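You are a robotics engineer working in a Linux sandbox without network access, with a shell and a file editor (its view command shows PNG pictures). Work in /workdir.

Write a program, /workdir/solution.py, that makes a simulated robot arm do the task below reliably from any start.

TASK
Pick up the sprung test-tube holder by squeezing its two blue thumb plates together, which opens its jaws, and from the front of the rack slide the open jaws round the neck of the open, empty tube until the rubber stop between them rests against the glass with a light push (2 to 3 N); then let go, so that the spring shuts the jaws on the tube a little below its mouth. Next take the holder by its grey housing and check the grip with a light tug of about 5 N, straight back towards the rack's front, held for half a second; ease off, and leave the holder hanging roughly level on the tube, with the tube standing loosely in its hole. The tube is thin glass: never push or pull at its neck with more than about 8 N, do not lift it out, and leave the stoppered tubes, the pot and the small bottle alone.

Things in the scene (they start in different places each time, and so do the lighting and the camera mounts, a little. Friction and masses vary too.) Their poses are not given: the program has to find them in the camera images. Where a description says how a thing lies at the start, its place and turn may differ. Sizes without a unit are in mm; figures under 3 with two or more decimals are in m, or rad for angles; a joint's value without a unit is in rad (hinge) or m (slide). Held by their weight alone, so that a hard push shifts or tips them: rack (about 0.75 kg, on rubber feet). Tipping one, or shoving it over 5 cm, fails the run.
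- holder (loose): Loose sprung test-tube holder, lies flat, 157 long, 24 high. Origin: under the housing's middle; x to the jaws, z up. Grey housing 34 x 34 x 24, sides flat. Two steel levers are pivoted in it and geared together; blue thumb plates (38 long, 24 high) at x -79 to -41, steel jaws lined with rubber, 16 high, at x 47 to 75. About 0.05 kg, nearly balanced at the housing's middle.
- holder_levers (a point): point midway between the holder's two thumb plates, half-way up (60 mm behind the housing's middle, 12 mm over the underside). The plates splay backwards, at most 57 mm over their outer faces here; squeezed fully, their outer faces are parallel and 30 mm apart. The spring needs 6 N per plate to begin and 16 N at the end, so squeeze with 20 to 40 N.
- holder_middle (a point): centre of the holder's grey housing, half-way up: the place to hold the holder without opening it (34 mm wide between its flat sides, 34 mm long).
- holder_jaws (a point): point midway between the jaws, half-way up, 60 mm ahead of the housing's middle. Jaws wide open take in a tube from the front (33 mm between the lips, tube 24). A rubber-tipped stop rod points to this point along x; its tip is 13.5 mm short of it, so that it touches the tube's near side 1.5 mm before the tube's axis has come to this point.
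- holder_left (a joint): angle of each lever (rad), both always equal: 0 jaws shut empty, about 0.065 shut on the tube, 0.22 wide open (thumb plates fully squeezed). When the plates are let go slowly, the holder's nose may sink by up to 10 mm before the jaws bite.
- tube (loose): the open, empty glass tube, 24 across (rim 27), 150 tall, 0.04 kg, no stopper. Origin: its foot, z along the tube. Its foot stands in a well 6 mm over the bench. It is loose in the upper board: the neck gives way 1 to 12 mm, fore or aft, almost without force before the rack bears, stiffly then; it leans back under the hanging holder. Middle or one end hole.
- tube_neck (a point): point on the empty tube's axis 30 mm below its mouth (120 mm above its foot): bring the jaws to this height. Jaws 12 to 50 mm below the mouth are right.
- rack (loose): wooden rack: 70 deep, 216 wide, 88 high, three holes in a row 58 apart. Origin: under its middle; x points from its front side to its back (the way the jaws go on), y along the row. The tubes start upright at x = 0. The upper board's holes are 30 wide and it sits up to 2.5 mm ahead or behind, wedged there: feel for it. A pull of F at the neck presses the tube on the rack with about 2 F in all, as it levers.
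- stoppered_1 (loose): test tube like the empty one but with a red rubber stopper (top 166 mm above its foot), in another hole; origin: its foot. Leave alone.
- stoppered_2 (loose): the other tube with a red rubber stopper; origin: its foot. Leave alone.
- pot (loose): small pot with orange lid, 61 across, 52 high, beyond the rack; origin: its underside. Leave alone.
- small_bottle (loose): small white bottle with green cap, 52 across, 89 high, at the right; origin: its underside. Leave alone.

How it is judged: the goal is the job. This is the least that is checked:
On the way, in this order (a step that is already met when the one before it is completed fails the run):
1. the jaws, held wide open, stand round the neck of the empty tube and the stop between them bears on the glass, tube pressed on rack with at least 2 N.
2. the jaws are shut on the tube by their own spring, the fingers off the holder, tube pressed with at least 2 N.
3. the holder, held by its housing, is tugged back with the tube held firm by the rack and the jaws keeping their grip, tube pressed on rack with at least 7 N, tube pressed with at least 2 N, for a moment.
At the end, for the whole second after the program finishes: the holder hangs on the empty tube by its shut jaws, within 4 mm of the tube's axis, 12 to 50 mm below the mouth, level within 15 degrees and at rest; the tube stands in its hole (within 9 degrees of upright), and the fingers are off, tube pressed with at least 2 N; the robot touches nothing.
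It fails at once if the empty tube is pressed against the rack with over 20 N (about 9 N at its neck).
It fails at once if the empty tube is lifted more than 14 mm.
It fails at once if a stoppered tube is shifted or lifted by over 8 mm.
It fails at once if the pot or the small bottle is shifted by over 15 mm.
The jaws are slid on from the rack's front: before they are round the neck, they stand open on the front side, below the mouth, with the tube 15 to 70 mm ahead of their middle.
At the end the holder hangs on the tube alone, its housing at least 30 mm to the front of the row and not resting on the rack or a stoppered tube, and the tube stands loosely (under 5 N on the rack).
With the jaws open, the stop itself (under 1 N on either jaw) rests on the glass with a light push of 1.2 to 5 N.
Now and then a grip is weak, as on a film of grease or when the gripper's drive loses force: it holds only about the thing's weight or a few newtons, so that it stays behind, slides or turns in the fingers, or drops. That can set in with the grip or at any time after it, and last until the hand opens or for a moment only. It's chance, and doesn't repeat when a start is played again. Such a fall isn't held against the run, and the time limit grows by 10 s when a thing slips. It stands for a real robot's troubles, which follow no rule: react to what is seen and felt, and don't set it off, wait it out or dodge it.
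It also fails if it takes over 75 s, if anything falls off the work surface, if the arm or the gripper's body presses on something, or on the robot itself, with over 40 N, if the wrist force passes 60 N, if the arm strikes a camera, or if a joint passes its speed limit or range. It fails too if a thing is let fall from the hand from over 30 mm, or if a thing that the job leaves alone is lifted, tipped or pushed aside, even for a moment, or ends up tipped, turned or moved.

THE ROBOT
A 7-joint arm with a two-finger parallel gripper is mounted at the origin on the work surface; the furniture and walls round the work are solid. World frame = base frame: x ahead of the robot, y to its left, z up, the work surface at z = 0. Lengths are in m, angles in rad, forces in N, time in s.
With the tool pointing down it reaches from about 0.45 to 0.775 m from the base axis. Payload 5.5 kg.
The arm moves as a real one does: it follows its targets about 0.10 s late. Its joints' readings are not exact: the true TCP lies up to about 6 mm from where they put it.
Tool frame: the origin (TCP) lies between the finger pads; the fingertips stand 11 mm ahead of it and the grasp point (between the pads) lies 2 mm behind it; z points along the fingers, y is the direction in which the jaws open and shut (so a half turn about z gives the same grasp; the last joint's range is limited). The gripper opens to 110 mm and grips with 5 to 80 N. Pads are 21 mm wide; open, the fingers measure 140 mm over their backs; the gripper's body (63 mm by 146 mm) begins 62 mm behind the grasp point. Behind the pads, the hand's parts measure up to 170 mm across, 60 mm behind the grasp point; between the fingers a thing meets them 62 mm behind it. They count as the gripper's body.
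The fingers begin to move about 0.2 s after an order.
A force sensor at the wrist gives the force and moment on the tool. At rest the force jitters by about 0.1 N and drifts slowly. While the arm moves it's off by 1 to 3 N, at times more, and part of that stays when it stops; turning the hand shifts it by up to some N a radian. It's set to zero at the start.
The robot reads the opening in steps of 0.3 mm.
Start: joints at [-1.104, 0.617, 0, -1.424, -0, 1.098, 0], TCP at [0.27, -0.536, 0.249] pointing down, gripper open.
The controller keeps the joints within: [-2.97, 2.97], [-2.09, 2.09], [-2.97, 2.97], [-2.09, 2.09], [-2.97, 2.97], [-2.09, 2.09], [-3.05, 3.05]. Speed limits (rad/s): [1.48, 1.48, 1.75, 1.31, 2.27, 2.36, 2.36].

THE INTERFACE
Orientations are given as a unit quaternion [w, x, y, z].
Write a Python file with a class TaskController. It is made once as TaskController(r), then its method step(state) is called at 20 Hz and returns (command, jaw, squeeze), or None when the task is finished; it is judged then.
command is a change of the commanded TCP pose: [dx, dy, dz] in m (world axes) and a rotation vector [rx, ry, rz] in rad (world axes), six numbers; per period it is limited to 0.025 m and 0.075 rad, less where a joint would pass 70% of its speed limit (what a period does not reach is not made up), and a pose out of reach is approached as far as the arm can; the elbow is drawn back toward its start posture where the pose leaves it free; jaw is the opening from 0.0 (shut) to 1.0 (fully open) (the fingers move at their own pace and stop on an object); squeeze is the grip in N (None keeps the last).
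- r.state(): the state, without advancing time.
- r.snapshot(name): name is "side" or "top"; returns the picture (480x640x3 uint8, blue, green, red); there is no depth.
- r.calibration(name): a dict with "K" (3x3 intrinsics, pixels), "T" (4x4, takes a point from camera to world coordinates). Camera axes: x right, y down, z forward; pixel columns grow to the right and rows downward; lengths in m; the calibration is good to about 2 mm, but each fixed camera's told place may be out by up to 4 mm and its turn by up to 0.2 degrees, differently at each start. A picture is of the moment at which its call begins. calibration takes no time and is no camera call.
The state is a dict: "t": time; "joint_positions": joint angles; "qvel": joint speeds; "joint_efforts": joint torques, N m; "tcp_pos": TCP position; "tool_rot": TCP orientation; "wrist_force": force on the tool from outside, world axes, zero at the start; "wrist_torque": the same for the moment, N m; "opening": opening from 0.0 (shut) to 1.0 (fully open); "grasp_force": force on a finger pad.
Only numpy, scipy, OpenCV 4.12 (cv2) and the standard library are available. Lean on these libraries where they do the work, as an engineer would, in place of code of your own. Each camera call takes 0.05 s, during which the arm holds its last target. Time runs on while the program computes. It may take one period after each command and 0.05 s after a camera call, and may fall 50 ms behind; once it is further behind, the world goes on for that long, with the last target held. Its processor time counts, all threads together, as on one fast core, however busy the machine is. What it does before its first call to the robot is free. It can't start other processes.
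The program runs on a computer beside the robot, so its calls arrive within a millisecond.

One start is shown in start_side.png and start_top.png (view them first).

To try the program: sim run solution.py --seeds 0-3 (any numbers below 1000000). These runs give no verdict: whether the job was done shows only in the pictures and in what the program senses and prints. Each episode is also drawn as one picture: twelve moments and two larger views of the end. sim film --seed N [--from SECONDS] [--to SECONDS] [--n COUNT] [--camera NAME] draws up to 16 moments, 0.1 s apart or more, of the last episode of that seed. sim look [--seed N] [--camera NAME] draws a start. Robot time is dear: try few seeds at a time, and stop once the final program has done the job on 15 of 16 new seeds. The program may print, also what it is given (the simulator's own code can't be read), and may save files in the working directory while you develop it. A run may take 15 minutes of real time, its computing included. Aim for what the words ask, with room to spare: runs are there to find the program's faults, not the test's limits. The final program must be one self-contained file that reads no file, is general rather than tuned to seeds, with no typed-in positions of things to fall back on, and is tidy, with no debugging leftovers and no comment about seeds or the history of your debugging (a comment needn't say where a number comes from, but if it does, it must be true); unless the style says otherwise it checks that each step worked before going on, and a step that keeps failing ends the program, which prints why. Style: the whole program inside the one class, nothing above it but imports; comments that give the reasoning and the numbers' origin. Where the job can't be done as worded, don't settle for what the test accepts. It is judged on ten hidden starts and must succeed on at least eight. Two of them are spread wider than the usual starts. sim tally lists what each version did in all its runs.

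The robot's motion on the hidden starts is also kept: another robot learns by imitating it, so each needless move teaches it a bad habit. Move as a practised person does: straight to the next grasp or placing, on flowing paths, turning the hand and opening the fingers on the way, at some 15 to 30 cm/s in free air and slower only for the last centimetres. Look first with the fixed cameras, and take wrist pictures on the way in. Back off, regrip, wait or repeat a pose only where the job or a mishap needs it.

View /workdir/start_side.png

View /workdir/start_top.png

```bash
cd /workdir; ls -la; sim --help; sim run --help; sim look --help; sim film --help; nproc; python3 -V
```

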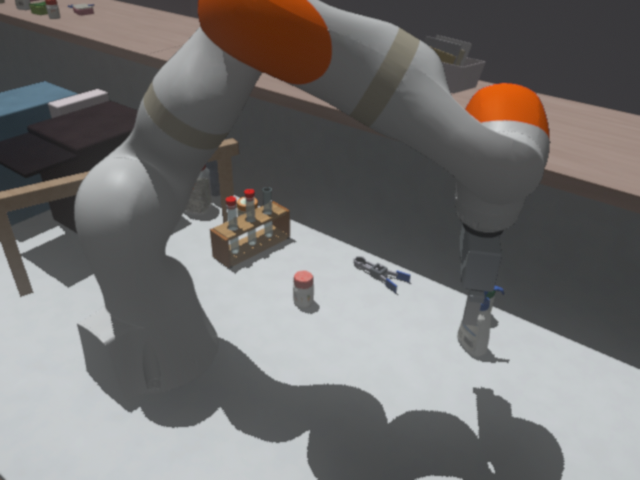

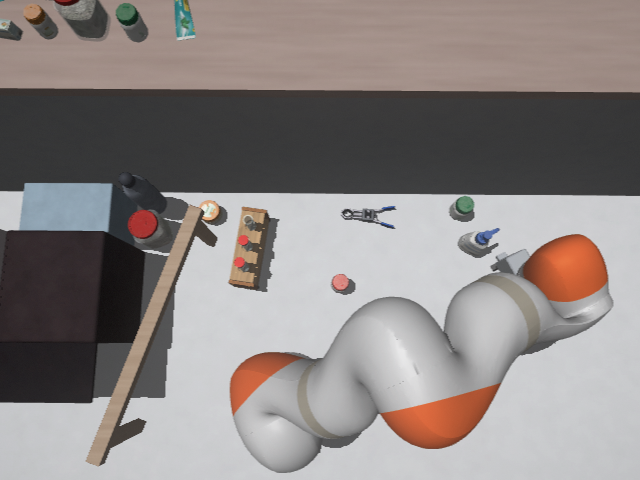

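```text
total 608
drwxr-xr-x  3 agent agent   4096 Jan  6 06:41 .
drwxr-xr-x 23 root  root    4096 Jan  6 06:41 ..
drwxr-xr-x  2 agent agent   4096 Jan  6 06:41 pics
-rw-r--r--  1 agent agent 289359 Jan  1  1970 start_side.png
-rw-r--r--  1 agent agent 319309 Jan  1  1970 start_top.png
usage: sim [-h] {run,look,film,tally} ...

positional arguments:
  {run,look,film,tally}

options:
  -h, --help            show this help message and exit
usage: sim run [-h] [--seeds SEEDS] [--film] program

positional arguments:
  program

options:
  -h, --help     show this help message and exit
  --seeds SEEDS
  --film
usage: sim look [-h] [--seed SEED] [--camera CAMERA]

options:
  -h, --help       show this help message and exit
  --seed SEED
  --camera CAMERA
usage: sim film [-h] [--seed SEED] [--from START] [--to STOP] [--n N]
                [--camera CAMERA]

options:
  -h, --help       show this help message and exit
  --seed SEED
  --from START
  --to STOP
  --n N
  --camera CAMERA
4
Python 3.13.15
```

```bash
cd /workdir; for s in 0 1 2 3; do sim look --seed $s; done; ls -la pics; python3 -c "import cv2,scipy,numpy;print(cv2.__version__,scipy.__version__,numpy.__version__)"; pip list 2>/dev/null
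```

```text
picture: /workdir/pics/look_1.png
picture: /workdir/pics/look_2.png
picture: /workdir/pics/look_3.png
picture: /workdir/pics/look_4.png
total 1152
drwxr-xr-x 2 agent agent   4096 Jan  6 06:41 .
drwxr-xr-x 3 agent agent   4096 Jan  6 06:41 ..
-rw-r--r-- 1 agent agent 290365 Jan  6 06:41 look_1.png
-rw-r--r-- 1 agent agent 286189 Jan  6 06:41 look_2.png
-rw-r--r-- 1 agent agent 295923 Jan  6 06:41 look_3.png
-rw-r--r-- 1 agent agent 292372 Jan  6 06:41 look_4.png
4.12.0 1.16.1 2.3.5
```

```bash
cd /workdir; mkdir -p data; cat > grab.py <<'E'
import numpy as np, cv2, pickle, os, time
class TaskController:
    def __init__(s,r):
        s.r=r
        d={}
        for n in('side','top'):
            d[n]=r.snapshot(n); d[n+'_c']=r.calibration(n)
        d['st']=r.state()
        k=len(os.listdir('/workdir/data'))
        pickle.dump(d,open('/workdir/data/g%03d_%d.pkl'%(k,os.getpid()),'wb'))
        np.set_printoptions(precision=4,suppress=True)
        print(k,d['side_c'],d['top_c'],d['st'])
    def step(s,st): return None
E
sim run grab.py --seeds 0-1; ls data pics; sim tally
```

View /workdir/pics/look_1.png

```text
seed 0: ran (1.4 s)
  peaks (forces smoothed over 0.04 s; joint_speed as a share of its limit): {'wrist_N': 0.02, 'joint_speed': 0.0}
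  printed:
    1 {'K': array([[553.5353,   0.    , 319.232 ],
           [  0.    , 553.5353, 241.8191],
           [  0.    ,   0.    ,   1.    ]]), 'T': array([[ 0.5774, -0.4573,  0.6764, -0.4931],
           [-0.8162, -0.3046,  0.4909, -0.751 ],
           [-0.0185, -0.8355, -0.5491,  0.8231],
           [ 0.    ,  0.    ,  0.    ,  1.    ]])} {'K': array([[512.9103,   0.    , 319.0466],
           [  0.    , 512.9103, 243.4756],
           [  0.    ,   0.    ,   1.    ]]), 'T': array([[ 0.004 , -0.9857,  0.1682,  0.1801],
           [-1.    , -0.0044, -0.0016, -0.0737],
           [ 0.0023, -0.1682, -0.9858,  1.4664],
           [ 0.    ,  0.    ,  0.    ,  1.    ]])} {'t': 0.1, 'joint_positions': array([-1.104 ,  0.6173, -0.    , -1.4244,  0.    ,  1.0983, -0.    ]), 'qvel': array([ 0.0006,  0.0003,  0.0002,  0.0006,  0.0007, -0.0002, -0.0001]), 'joint_efforts': array([ -0.0176, -60.2038,  -0.3814,  24.7609,  -0.6468,  -0.031 ,
            -0.0114]), 'tcp_pos': array([ 0.27  , -0.5358,  0.2485]), 'tool_rot': array([ 0.0007,  0.5244,  0.8515, -0.0004]), 'wrist_force': array([-0.0229, -0.0863,  0.0404]), 'wrist_torque': array([ 0.0006, -0.0032, -0.0044]), 'grasp_force': 0.0, 'opening': 1.00110407239819}
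seed 1: ran (1.4 s)
  peaks (forces smoothed over 0.04 s; joint_speed as a share of its limit): {'wrist_N': 0.02, 'joint_speed': 0.0}
  printed:
    0 {'K': array([[553.5353,   0.    , 319.232 ],
           [  0.    , 553.5353, 241.8191],
           [  0.    ,   0.    ,   1.    ]]), 'T': array([[ 0.5828, -0.4722,  0.6614, -0.4755],
           [-0.8126, -0.3308,  0.4798, -0.7458],
           [-0.0077, -0.8171, -0.5765,  0.846 ],
           [ 0.    ,  0.    ,  0.    ,  1.    ]])} {'K': array([[512.9103,   0.    , 319.0466],
           [  0.    , 512.9103, 243.4756],
           [  0.    ,   0.    ,   1.    ]]), 'T': array([[-0.0192, -0.9892,  0.145 ,  0.1824],
           [-0.9998,  0.0183, -0.0074, -0.0852],
           [ 0.0047, -0.1451, -0.9894,  1.4635],
           [ 0.    ,  0.    ,  0.    ,  1.    ]])} {'t': 0.1, 'joint_positions': array([-1.104 ,  0.6173, -0.    , -1.4244, -0.    ,  1.0983,  0.    ]), 'qvel': array([ 0.0014,  0.0012,  0.0004,  0.0004, -0.0001,  0.0004, -0.0001]), 'joint_efforts': array([  0.0239, -60.2377,  -0.3683,  24.7896,  -0.5959,  -0.028 ,
             0.0189]), 'tcp_pos': array([ 0.27  , -0.5358,  0.2485]), 'tool_rot': array([ 0.0007,  0.5244,  0.8515, -0.0004]), 'wrist_force': array([ 0.1442, -0.0135,  0.0366]), 'wrist_torque': array([ 0.0006,  0.0004, -0.0041]), 'grasp_force': 0.0, 'opening': 1.00110407239819}
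2 run
data:
g000_924.pkl
g001_925.pkl

pics:
look_1.png
look_2.png
look_3.png
look_4.png
version 1, grab.py: 2 runs, on seeds 0-1; peak wrist force 0 N, highest fall 0 mm, largest shift of a thing to be left alone 0 mm
The program as it stands hasn't run.
```

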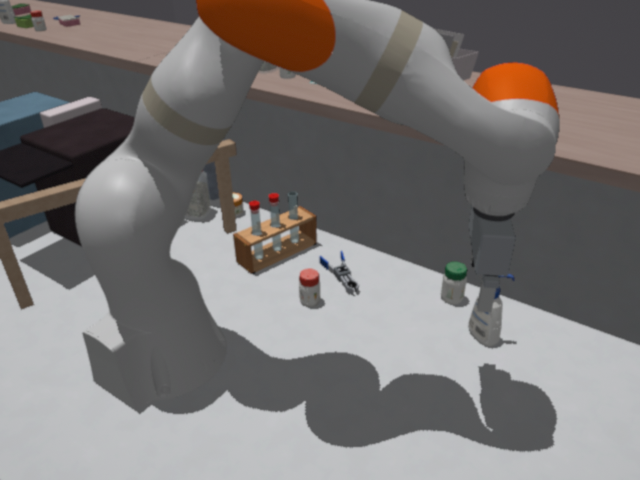

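```bash
cd /workdir; rm data/*; cat > grab.py <<'E'
import numpy as np, cv2, pickle, os, time
class TaskController:
    def __init__(s,r):
        d={}
        for n in('side','top'):
            d[n]=r.snapshot(n); d[n+'_c']=r.calibration(n)
        d['side2']=r.snapshot('side'); d['top2']=r.snapshot('top')
        f='/workdir/data/g_%d_%d.pkl'%(os.getpid(),time.time_ns()%100000)
        pickle.dump(d,open(f,'wb'))
        print('FILE',f)
    def step(s,st): return None
E
sim run grab.py --seeds 0-23 > grab.log; python3 - <<'E'
import re,os
t=open('/workdir/grab.log').read()
for s,f in re.findall(r'seed (\d+):.*?FILE (\S+)',t,re.S): os.rename(f,'/workdir/data/s%s.pkl'%s)
import pickle,cv2,numpy as np
D=[pickle.load(open('/workdir/data/s%d.pkl'%i,'rb')) for i in range(24)]
for c,(a,b,e,f) in (('top',(150,350,150,550)),('side',(150,350,150,550))):
    ims=[d[c][a:b,e:f] for d in D]
    cv2.imwrite('/workdir/pics/all_%s.png'%c,np.vstack([np.hstack(ims[i*4:i*4+4]) for i in range(6)]))
print(np.std(D[0]['top'].astype(float)-D[0]['top2']),np.std(D[0]['side'].astype(float)-D[0]['side2']))
E
```

View /workdir/pics/all_top.png

View /workdir/pics/all_side.png

```text
0.9354607783892721 0.683998266466694
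```

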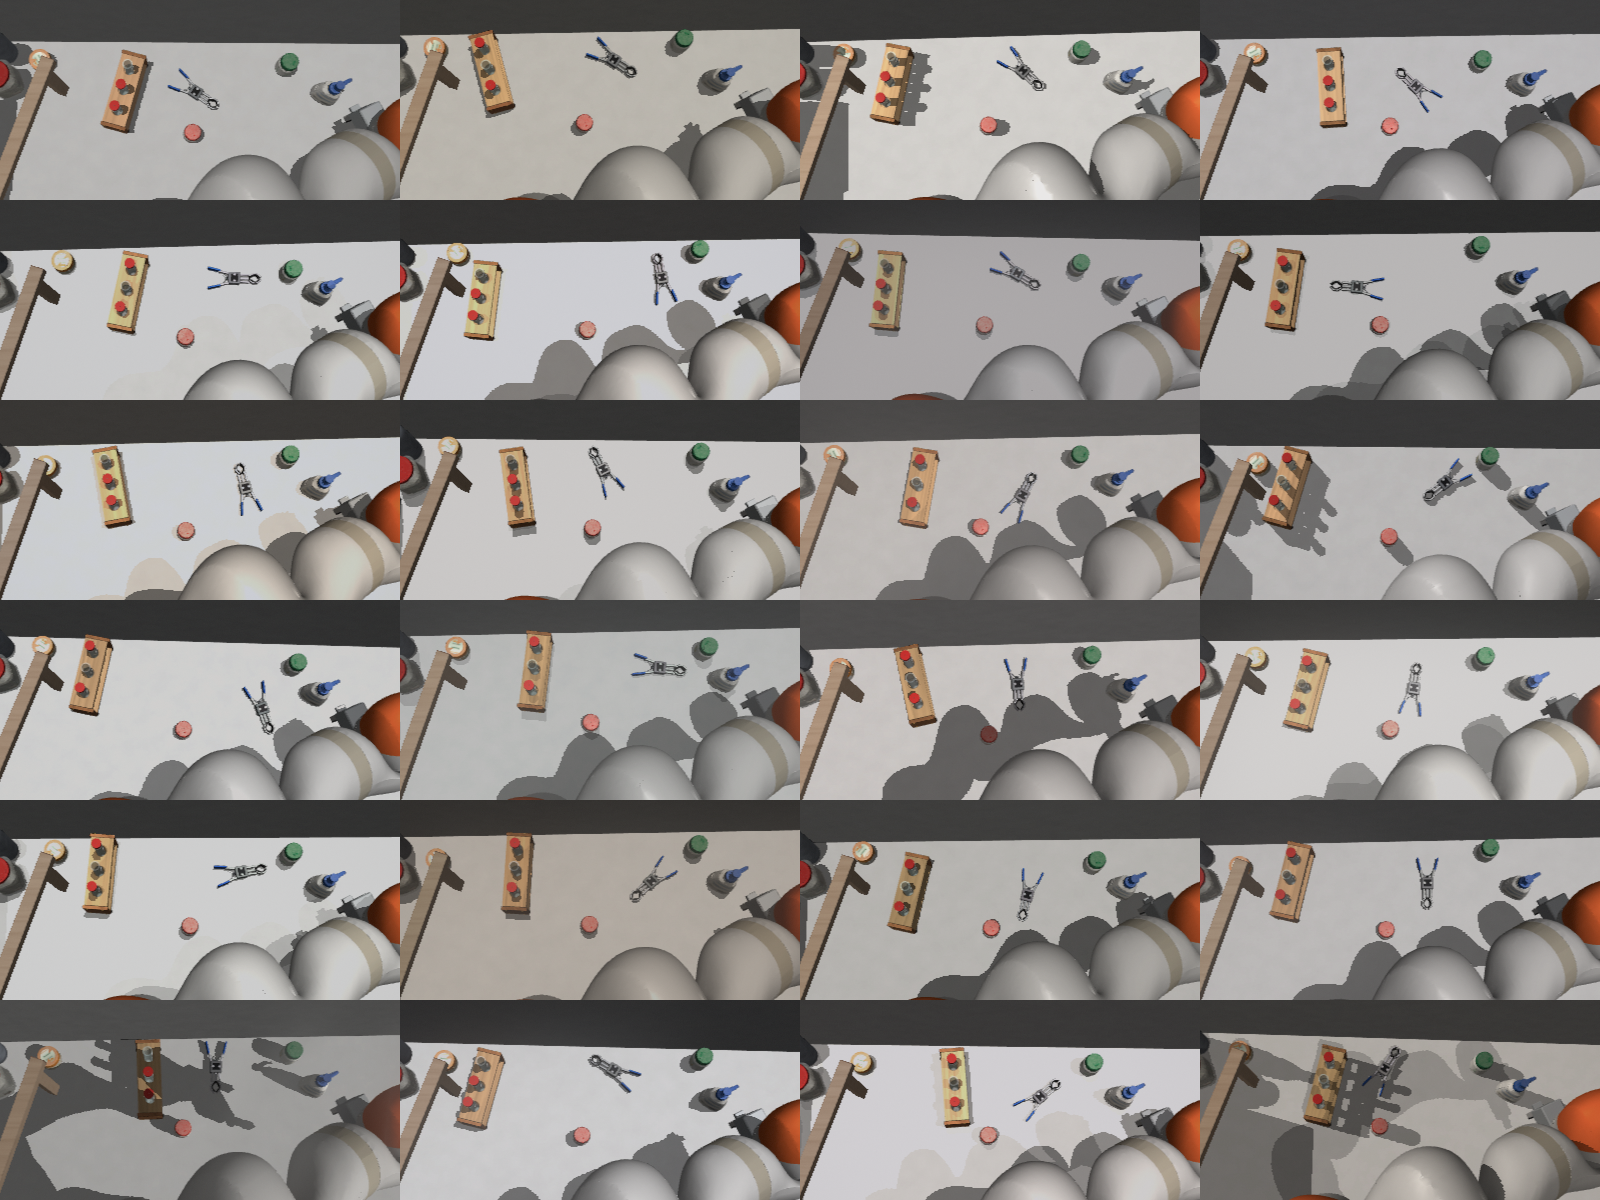

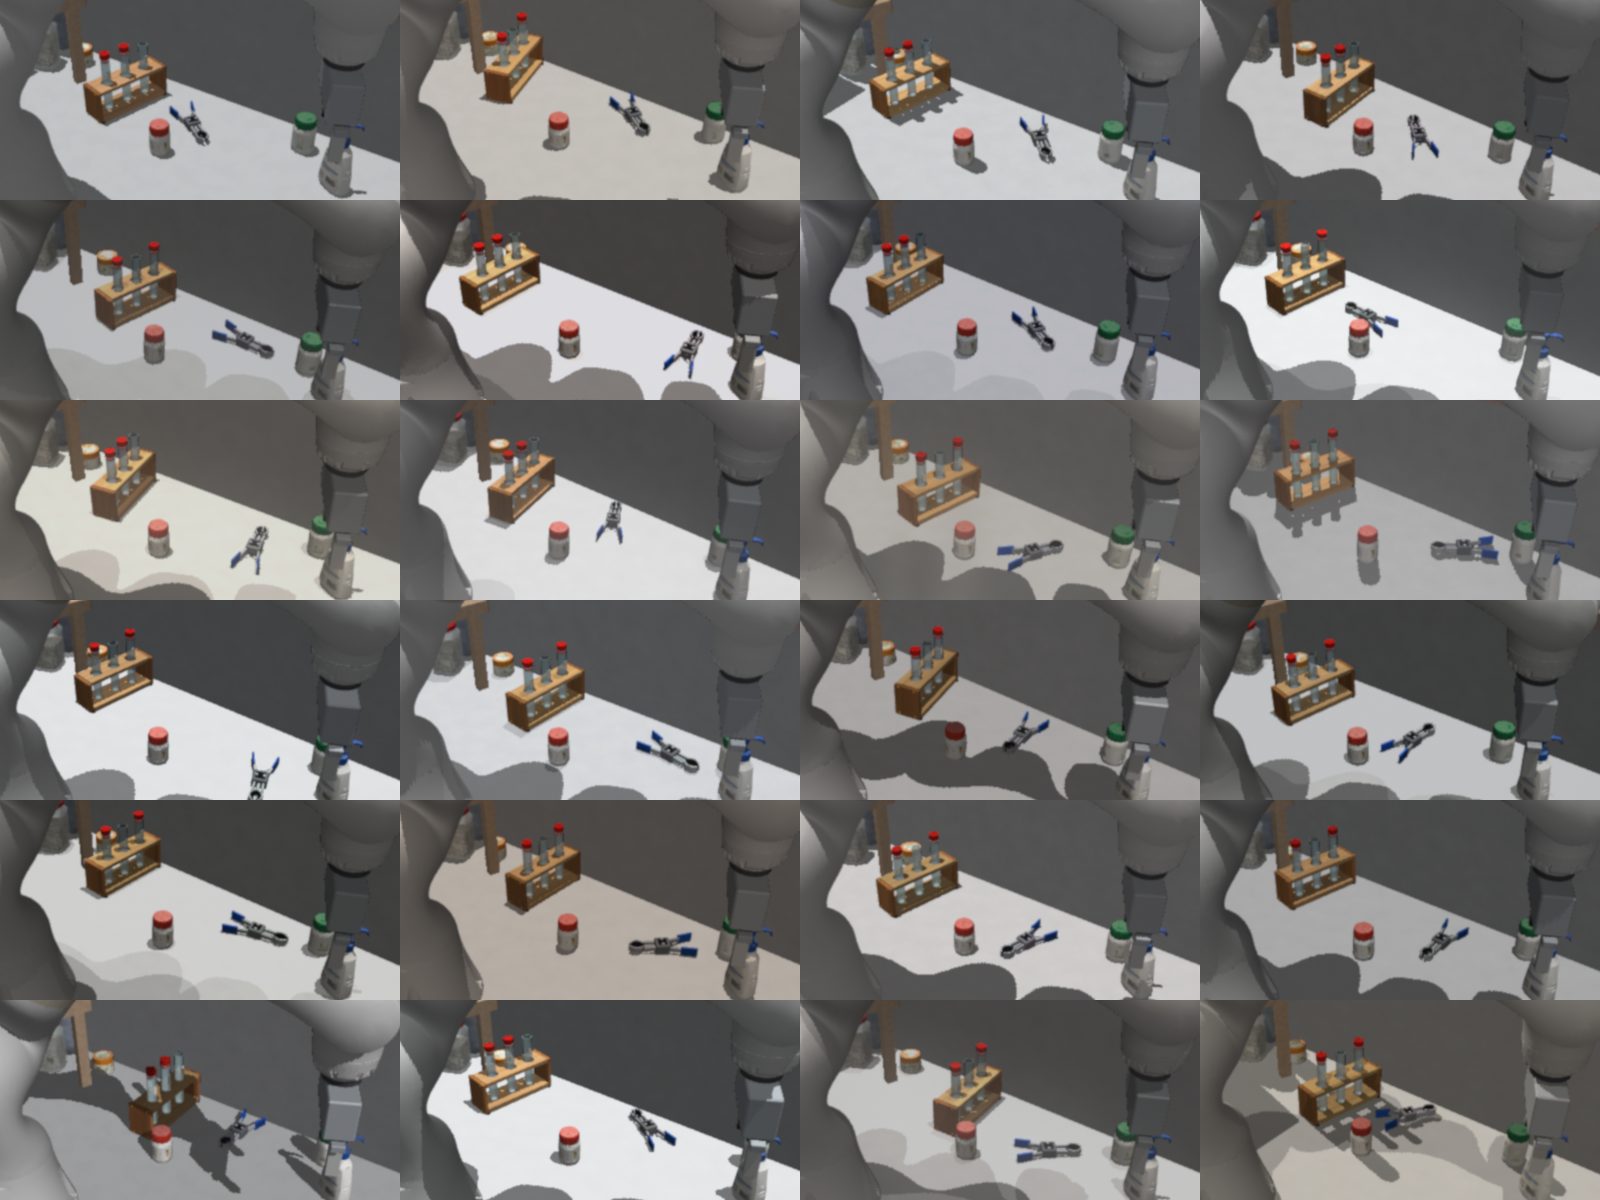

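```bash
cd /workdir; cat > util.py <<'E'
import pickle,cv2,numpy as np
np.set_printoptions(precision=4,suppress=True,linewidth=150)
def load(i): return pickle.load(open('/workdir/data/s%s.pkl'%i,'rb'))
def proj(c,P):
    P=np.atleast_2d(P);T=c['T'];q=(P-T[:3,3])@T[:3,:3];q=q@c['K'].T;return q[:,:2]/q[:,2:]
def back(c,uv,z):
    d=c['T'][:3,:3]@np.linalg.solve(c['K'],[uv[0],uv[1],1]);o=c['T'][:3,3];return o+d*(z-o[2])/d[2]
def crop(im,u,v,w,h,s):
    return cv2.resize(cv2.getRectSubPix(im,(w,h),(int(u)+.5,int(v)+.5)),None,fx=s,fy=s,interpolation=cv2.INTER_CUBIC)
E
python3 - <<'E'
from util import *
a=load(7);b=load(2)
r1=np.hstack([crop(a['top'],270,240,130,100,6),crop(a['side'],285,240,130,100,6)])
r2=np.hstack([crop(b['top'],310,225,200,154,3.9),crop(b['side'],320,250,200,154,3.9)])
cv2.imwrite('pics/z.png',np.vstack([r1,r2[:,:1560]]))
for uv,z in (((236,240),.09),((307,237),.012),((330,274),.08),((432,195),.089),((470,230),.1),((260,190),0),((450,190),0)):print(back(a['top_c'],uv,z))
E
```

View /workdir/pics/z.png

```text
[0.4056 0.1128 0.09  ]
[ 0.4243 -0.0787  0.012 ]
[ 0.311  -0.1393  0.08  ]
[ 0.5246 -0.4248  0.089 ]
[ 0.4234 -0.5207  0.1   ]
[0.567  0.0566 0.    ]
[ 0.5612 -0.5015  0.    ]
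```

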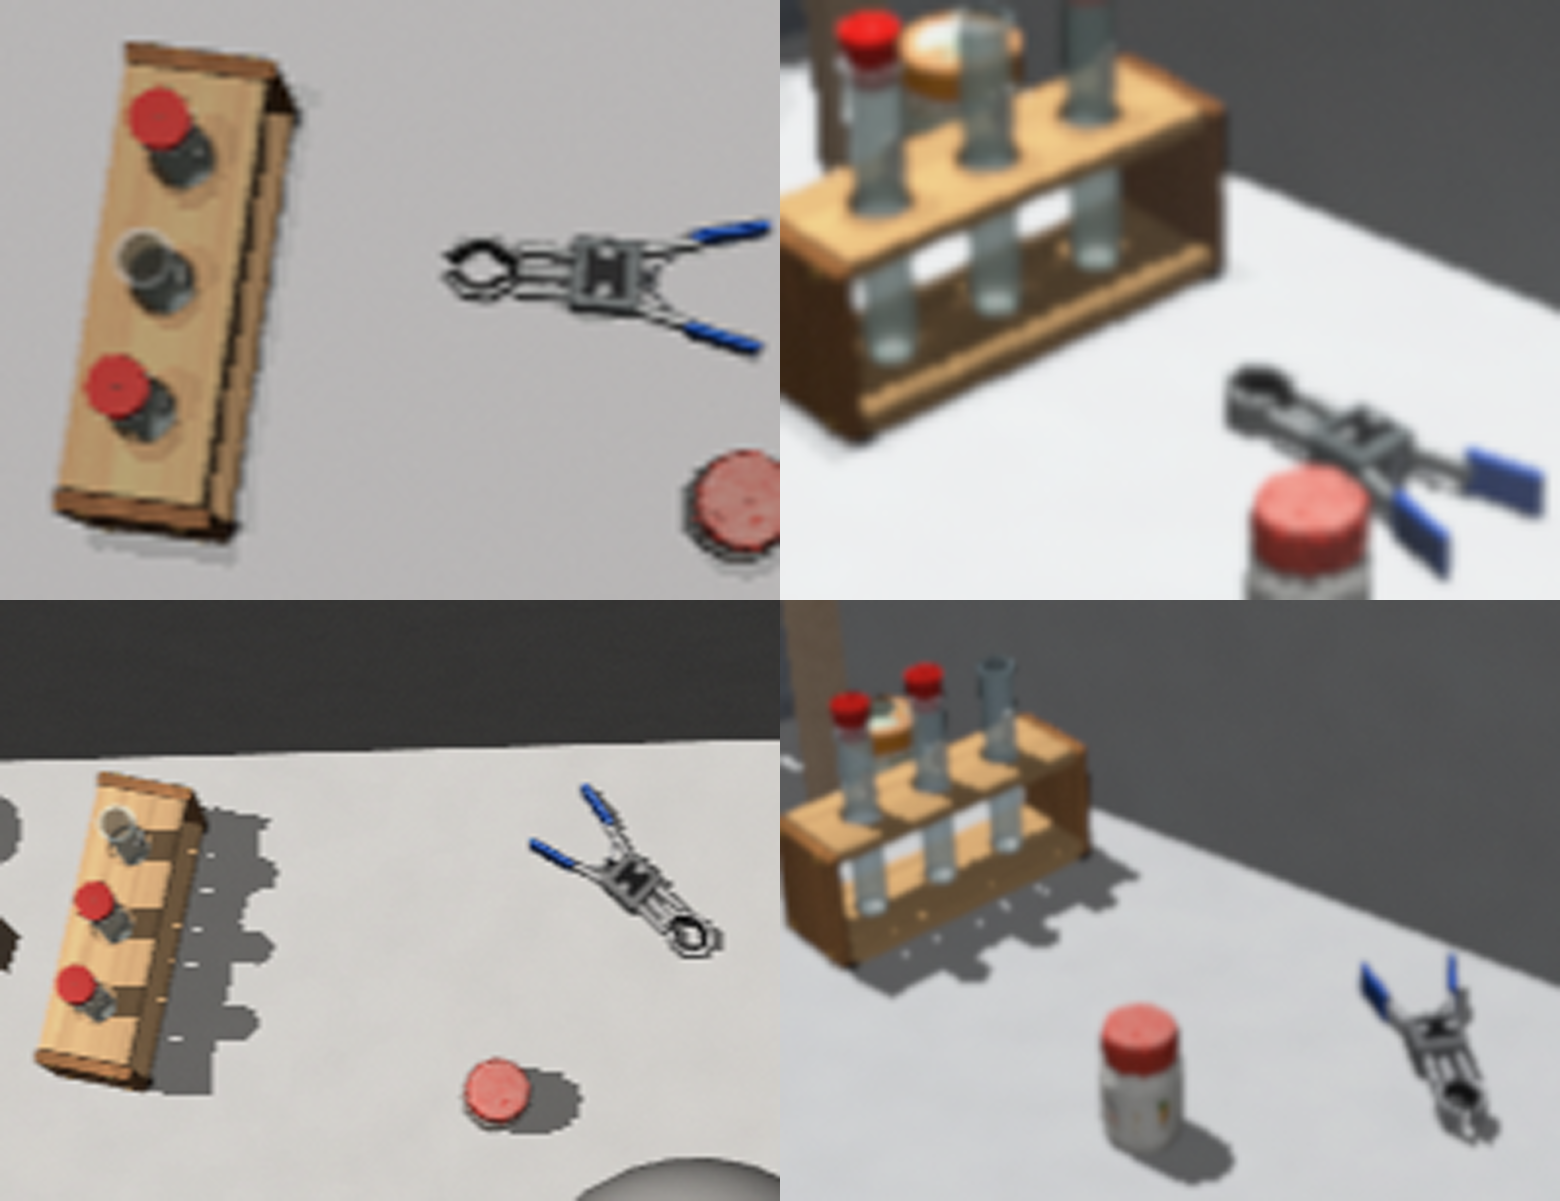

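```bash
cd /workdir; cat > rough.py <<'E'
from util import *
import itertools
def blobs(m,thr,amin,amax):
    n,l,st,_=cv2.connectedComponentsWithStats((m>thr).astype(np.uint8))
    out=[]
    for i in range(1,n):
        if amin<=st[i,4]<=amax:
            v,u=np.nonzero(l==i);w=np.ones(len(u));out.append((np.array([u@w,v@w])/w.sum(),st[i,4],np.median(m[v,u])))
    return out
def blue(im):
    f=im.astype(np.float32);return (f[...,0]-np.maximum(f[...,1],f[...,2]))/(f[...,0]+20)
def red(im):
    f=im.astype(np.float32);return (f[...,2]-np.maximum(f[...,1],f[...,0]))/(f[...,2]+20)
def holder(im,c):
    B=[back(c,b[0],.014) for b in blobs(blue(im),.2,8,150)]
    g=cv2.cvtColor(im,6).astype(np.float32);g=np.abs(g-cv2.blur(g,(5,5)));g=cv2.blur(g,(5,5))
    best=(-1,)
    for a,b in itertools.permutations(B,2):
        d=np.linalg.norm(a-b)
        if abs(d-.053)>.01 or a[0]>.62 or a[1]>.2:continue
        y=(a-b)/d;x=np.array([y[1],-y[0],0]);m=(a+b)/2
        uv=proj(c,[m+x*t for t in np.linspace(.05,.13,9)]).round().astype(int)
        s=g[uv[:,1],uv[:,0]].min()
        if s>best[0]:best=(s,m+.06*x,np.arctan2(x[1],x[0]),d)
    return best
def stoppers(im,c):
    B=[(back(c,b[0],.17),b) for b in blobs(red(im),.45,50,160)]
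    return [(a,b) for a,b in itertools.combinations(B,2) if min(abs(np.linalg.norm(a[0]-b[0])-k) for k in (.058,.116))<.006]
if __name__=='__main__':
  acc=[]
  for i in range(24):
    d=load(i);h=holder(d['top'],d['top_c']);S=stoppers(d['top'],d['top_c'])
    if len(h)>1:
        x=np.array([np.cos(h[2]),np.sin(h[2]),0]);y=np.array([-x[1],x[0],0]);lv=h[1]-.06*x
        print(i,h[1][:2],round(np.degrees(h[2])),'d %.4f r %.3f'%(h[3],np.hypot(*lv[:2])),end=' ')
        X,Y=np.meshgrid(np.arange(-100,100,.2)/1e3,np.arange(50,-50,-.2)/1e3)
        P=h[1]+X.reshape(-1,1)*x+Y.reshape(-1,1)*y;P[:,2]=.02
        uv=proj(d['top_c'],P).astype(np.float32).reshape(*X.shape,2)
        w=cv2.remap(d['top'],uv,None,cv2.INTER_CUBIC).astype(float);acc.append(w/np.median(w)*200)
    for a,b in S: print(a[0][:2],b[0][:2],'%.4f'%np.linalg.norm(a[0]-b[0]),round(np.degrees(np.arctan2(*(a[0]-b[0])[1::-1]))),a[1][1],b[1][1],round(a[1][2],2),end='')
    print()
  m=np.mean(acc,0).clip(0,255).astype(np.uint8)
  m2=m.copy();m2[::50]=(0,0,255);m2[:,::50]=(0,0,255)
  cv2.imwrite('pics/z.png',np.vstack([m,m2]))
E
python3 rough.py
```

View /workdir/pics/z.png

```text
0 [ 0.4339 -0.1537] -122 d 0.0515 r 0.477 [0.4269 0.0499] [0.3705 0.0643] 0.0582 -14 78 81 0.64
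1 [ 0.4918 -0.2291] -123 d 0.0515 r 0.554 [0.5106 0.1349] [0.3988 0.106 ] 0.1155 14 80 81 0.67
2 [ 0.4744 -0.2484] -134 d 0.0522 r 0.556 [0.4391 0.1311] [0.3822 0.1433] 0.0582 -12 75 75 0.63
3 [ 0.4305 -0.2218] 45 d 0.0513 r 0.469 [0.421  0.0203] [0.3632 0.0175] 0.0579 3 77 77 0.63
4 [ 0.4748 -0.2887] -92 d 0.0511 r 0.529 [0.4906 0.0019] [0.3781 0.0283] 0.1156 -13 77 80 0.62
5 [ 0.4651 -0.3651] 7 d 0.0516 r 0.551 [0.3978 0.1536] [0.3404 0.1605] 0.0579 -7 76 79 0.63
6 [ 0.469  -0.2378] -121 d 0.0516 r 0.533 [0.4029 0.1352] [0.3445 0.138 ] 0.0584 -3 67 67 0.53
7 [ 0.4257 -0.0751] 85 d 0.0512 r 0.441 [0.4693 0.1121] [0.3548 0.129 ] 0.1158 -8 80 88 0.62
8 [ 0.437  -0.3204] 11 d 0.0511 r 0.503 [0.4379 0.0638] [0.3815 0.0544] 0.0572 9 74 77 0.61
9 [ 0.4965 -0.1712] 26 d 0.0515 r 0.485 [0.4302 0.0756] [0.3727 0.067 ] 0.0581 9 77 79 0.61
10 [ 0.4055 -0.2695] -34 d 0.0510 r 0.427 [0.4835 0.0202] [0.3694 0.0423] 0.1162 -11 73 75 0.58
11 [ 0.4688 -0.2991] 125 d 0.0511 r 0.612 [0.4958 0.1285] [0.384  0.1576] 0.1155 -15 80 83 0.65
12 [ 0.3814 -0.3689] -159 d 0.0516 r 0.558 [0.5159 0.1192] [0.4018 0.1392] 0.1158 -10 76 78 0.63
13 [ 0.472  -0.3456] -98 d 0.0509 r 0.559 [0.5171 0.0053] [0.4017 0.0203] 0.1164 -7 75 78 0.59
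14 [ 0.4548 -0.2233] -179 d 0.0519 r 0.561 [0.5078 0.0798] [0.3947 0.056 ] 0.1156 12 85 85 0.68
15 [ 0.4317 -0.211 ] -12 d 0.0518 r 0.422 [0.4763 0.079 ] [0.3635 0.1071] 0.1163 -14 71 72 0.54
16 [ 0.4733 -0.2994] -79 d 0.0500 r 0.521 [0.5176 0.1072] [0.4022 0.1163] 0.1158 -4 73 76 0.65
17 [ 0.4307 -0.3177] 131 d 0.0514 r 0.594 [0.5113 0.0533] [0.3957 0.0615] 0.1159 -4 77 78 0.58
18 [ 0.4083 -0.2432] 167 d 0.0515 r 0.533 [0.4708 0.0807] [0.3581 0.1064] 0.1156 -13 76 78 0.65
19 [ 0.4478 -0.2605] 179 d 0.0508 r 0.571 [0.5104 0.1159] [0.3979 0.143 ] 0.1158 -14 73 70 0.59
20 [ 0.4868 -0.2492] 179 d 0.0511 r 0.601 [ 0.4489 -0.0518] [ 0.3912 -0.0529] 0.0577 1 82 71 0.65
21 [ 0.5178 -0.2266] 58 d 0.0514 r 0.559 [0.4412 0.1541] [0.3843 0.1669] 0.0583 -13 71 71 0.56
22 [ 0.4287 -0.2954] -51 d 0.0512 r 0.463 [ 0.5018 -0.0397] [ 0.3863 -0.0498] 0.1159 5 73 76 0.63
23 [ 0.4866 -0.1578] -31 d 0.0511 r 0.453 [0.4801 0.0007] [0.3669 0.0252] 0.1158 -12 76 74 0.67
```

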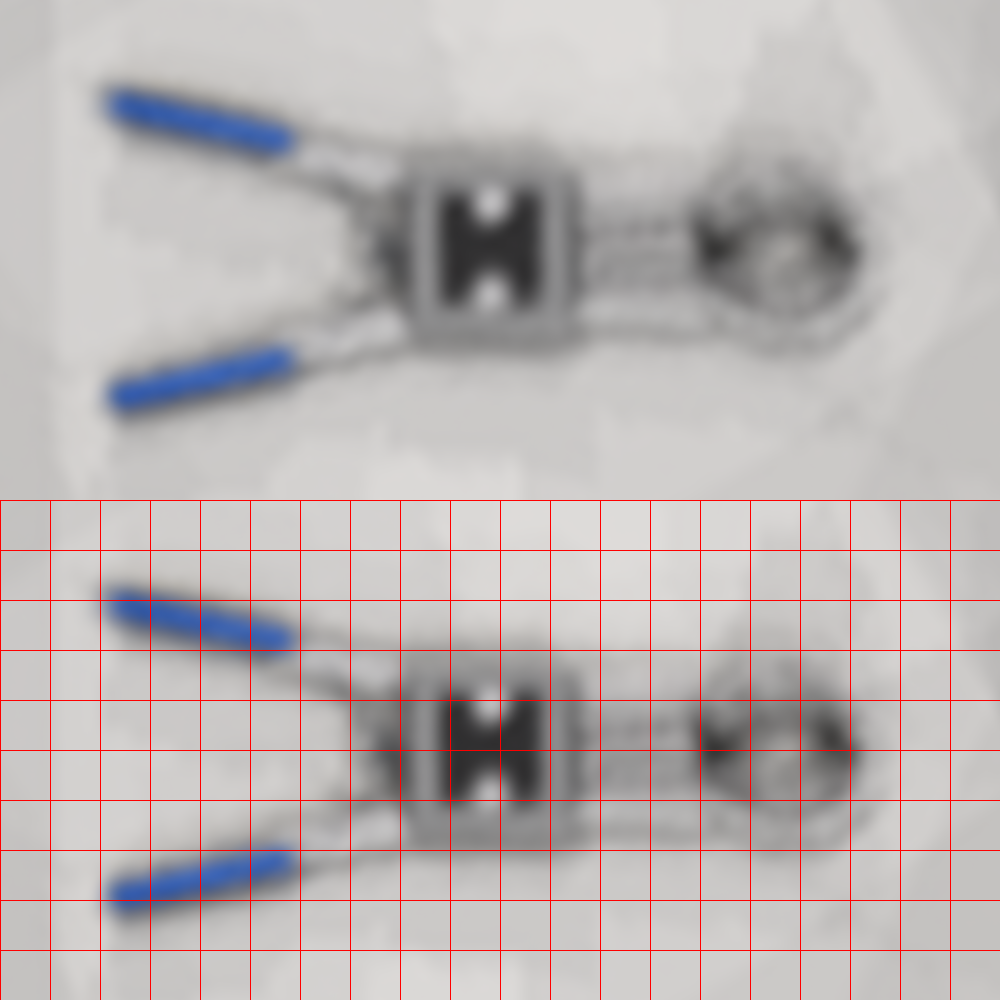

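```bash
cd /workdir; cat > exp1.py <<'E'
import sys; sys.path.insert(0,'/workdir')
import numpy as np, cv2, pickle, os, time
from scipy.spatial.transform import Rotation as Rot
from rough import *
class TaskController:
    def __init__(s,r):
        s.r=r; s.log=[]; s.pics=[]; s.jaw=1.; s.sq=30; s.g=s.run(); s.tag=''
    def step(s,st):
        s.st=st
        try: c=next(s.g)
        except StopIteration:
            f='/workdir/data/e_%d.pkl'%os.getpid();pickle.dump((s.log,s.pics,s.cal,s.info),open(f,'wb'));print('FILE',f);return None
        s.log.append((s.tag,st,s.p.copy(),s.R.as_quat()))
        return c,s.jaw,s.sq
    def snap(s,tag):
        st=s.r.state();s.pics.append((tag,st,s.r.snapshot('top'),s.r.snapshot('side')))
    def to(s,p,R):
        c=np.r_[p-s.p,(R*s.R.inv()).as_rotvec()];s.p=p.copy();s.R=R;return c
    def move(s,p,R,T):
        p0=s.p.copy();R0=s.R;w=(R*R0.inv()).as_rotvec();T=max(T,np.linalg.norm(w)*1.5/1.2);n=int(T*20)
        for i in range(1,n+1):
            u=i/n;u=u*u*(3-2*u);yield s.to(p0+(p-p0)*u,Rot.from_rotvec(w*u)*R0)
    def wait(s,T):
        for i in range(int(T*20)):yield np.zeros(6)
    def run(s):
        st=s.st;s.p=st['tcp_pos'].copy();s.R=Rot.from_quat(st['tool_rot'],scalar_first=True)
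        s.cal={n:s.r.calibration(n) for n in('top','side')};s.snap('start');im=s.pics[0][2];c=s.cal['top']
        h=holder(im,c);a,b=[k[0] for k in stoppers(im,c)[0]]
        if a[0]<b[0]:a,b=b,a
        d=np.linalg.norm(a-b);u=(a-b)/d;tube=(a+b)/2 if d>.09 else a+u*.058;fx=np.array([-u[1],u[0],0]);tube[2]=.126
        x=np.array([np.cos(h[2]),np.sin(h[2]),0]);g=h[1]-.062*x;g[2]=.018
        down=lambda y:Rot.from_euler('z',y)*Rot.from_euler('x',np.pi)
        k=0 if np.cos(h[2]-2.)>0 else np.pi
        s.info=dict(tube=tube,fx=fx,g=g,x=x,k=k)
        s.jaw=.75;s.tag='go'
        yield from s.move(g+[0,0,.2],down(h[2]+k),1.8)
        yield from s.move(g,s.R,1.2);yield from s.wait(.3);s.snap('pre');s.tag='close';s.jaw=0
        yield from s.wait(1.5);s.snap('closed');s.tag='lift'
        yield from s.move(g+[0,0,.11],s.R,.8);yield from s.wait(.3);s.snap('lift');s.tag='carry'
        R=down(np.arctan2(fx[1],fx[0])+k)
        yield from s.move(tube-fx*.21+[0,0,.005],R,1.5);yield from s.wait(.3);s.snap('far')
        yield from s.move(tube-fx*.165+[0,0,.005],R,.6);s.tag='rest';yield from s.wait(1);s.snap('stand')
        s.tag='fast';yield from s.move(s.p+fx*.025,R,1);s.tag='slow'
        yield from s.wait(.5);s.snap('near')
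        f0=s.st['wrist_force']@fx
        for i in range(160):
            if f0-s.st['wrist_force']@fx>2:break
            yield s.to(s.p+fx*.00025,R)
        s.tag='hold';yield from s.wait(1);s.snap('contact');s.jaw=.7;s.tag='open'
        yield from s.wait(1.5);s.snap('open')
E
cat > go.sh <<'E'
#!/bin/bash
# go.sh prog seeds
sim run $1 --seeds $2 > last.log; python3 - <<'F'
import re,os
t=open('/workdir/last.log').read()
for blk in re.split(r'(?m)^(?=seed \d+:)',t):
    m=re.match(r'seed (\d+)',blk);f=re.search(r'FILE (\S+)',blk)
    if m and f: os.rename(f[1],'/workdir/data/r%s.pkl'%m[1])
print(t)
F
E
chmod +x go.sh; ./go.sh exp1.py 1-1; ./go.sh exp1.py 9-9
```

```text
seed 1: stopped at 9.12 s: the arm or the gripper's body pressed on something with over 40 N (arm upper2 on shelf_1_c0) (9.12 s)
  peaks (forces smoothed over 0.04 s; joint_speed as a share of its limit): {'wrist_N': 23.61, 'joint_speed': 0.7}
seed 1 drawn, picture: /workdir/pics/film_27_1.png
1 run

seed 9: ran (22.6 s)
  peaks (forces smoothed over 0.04 s; joint_speed as a share of its limit): {'wrist_N': 2.52, 'joint_speed': 0.7}
  printed:
    FILE /workdir/data/e_1267.pkl
seed 9 drawn, picture: /workdir/pics/film_28_9.png
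1 run
```

View /workdir/pics/film_27_1.png

View /workdir/pics/film_28_9.png

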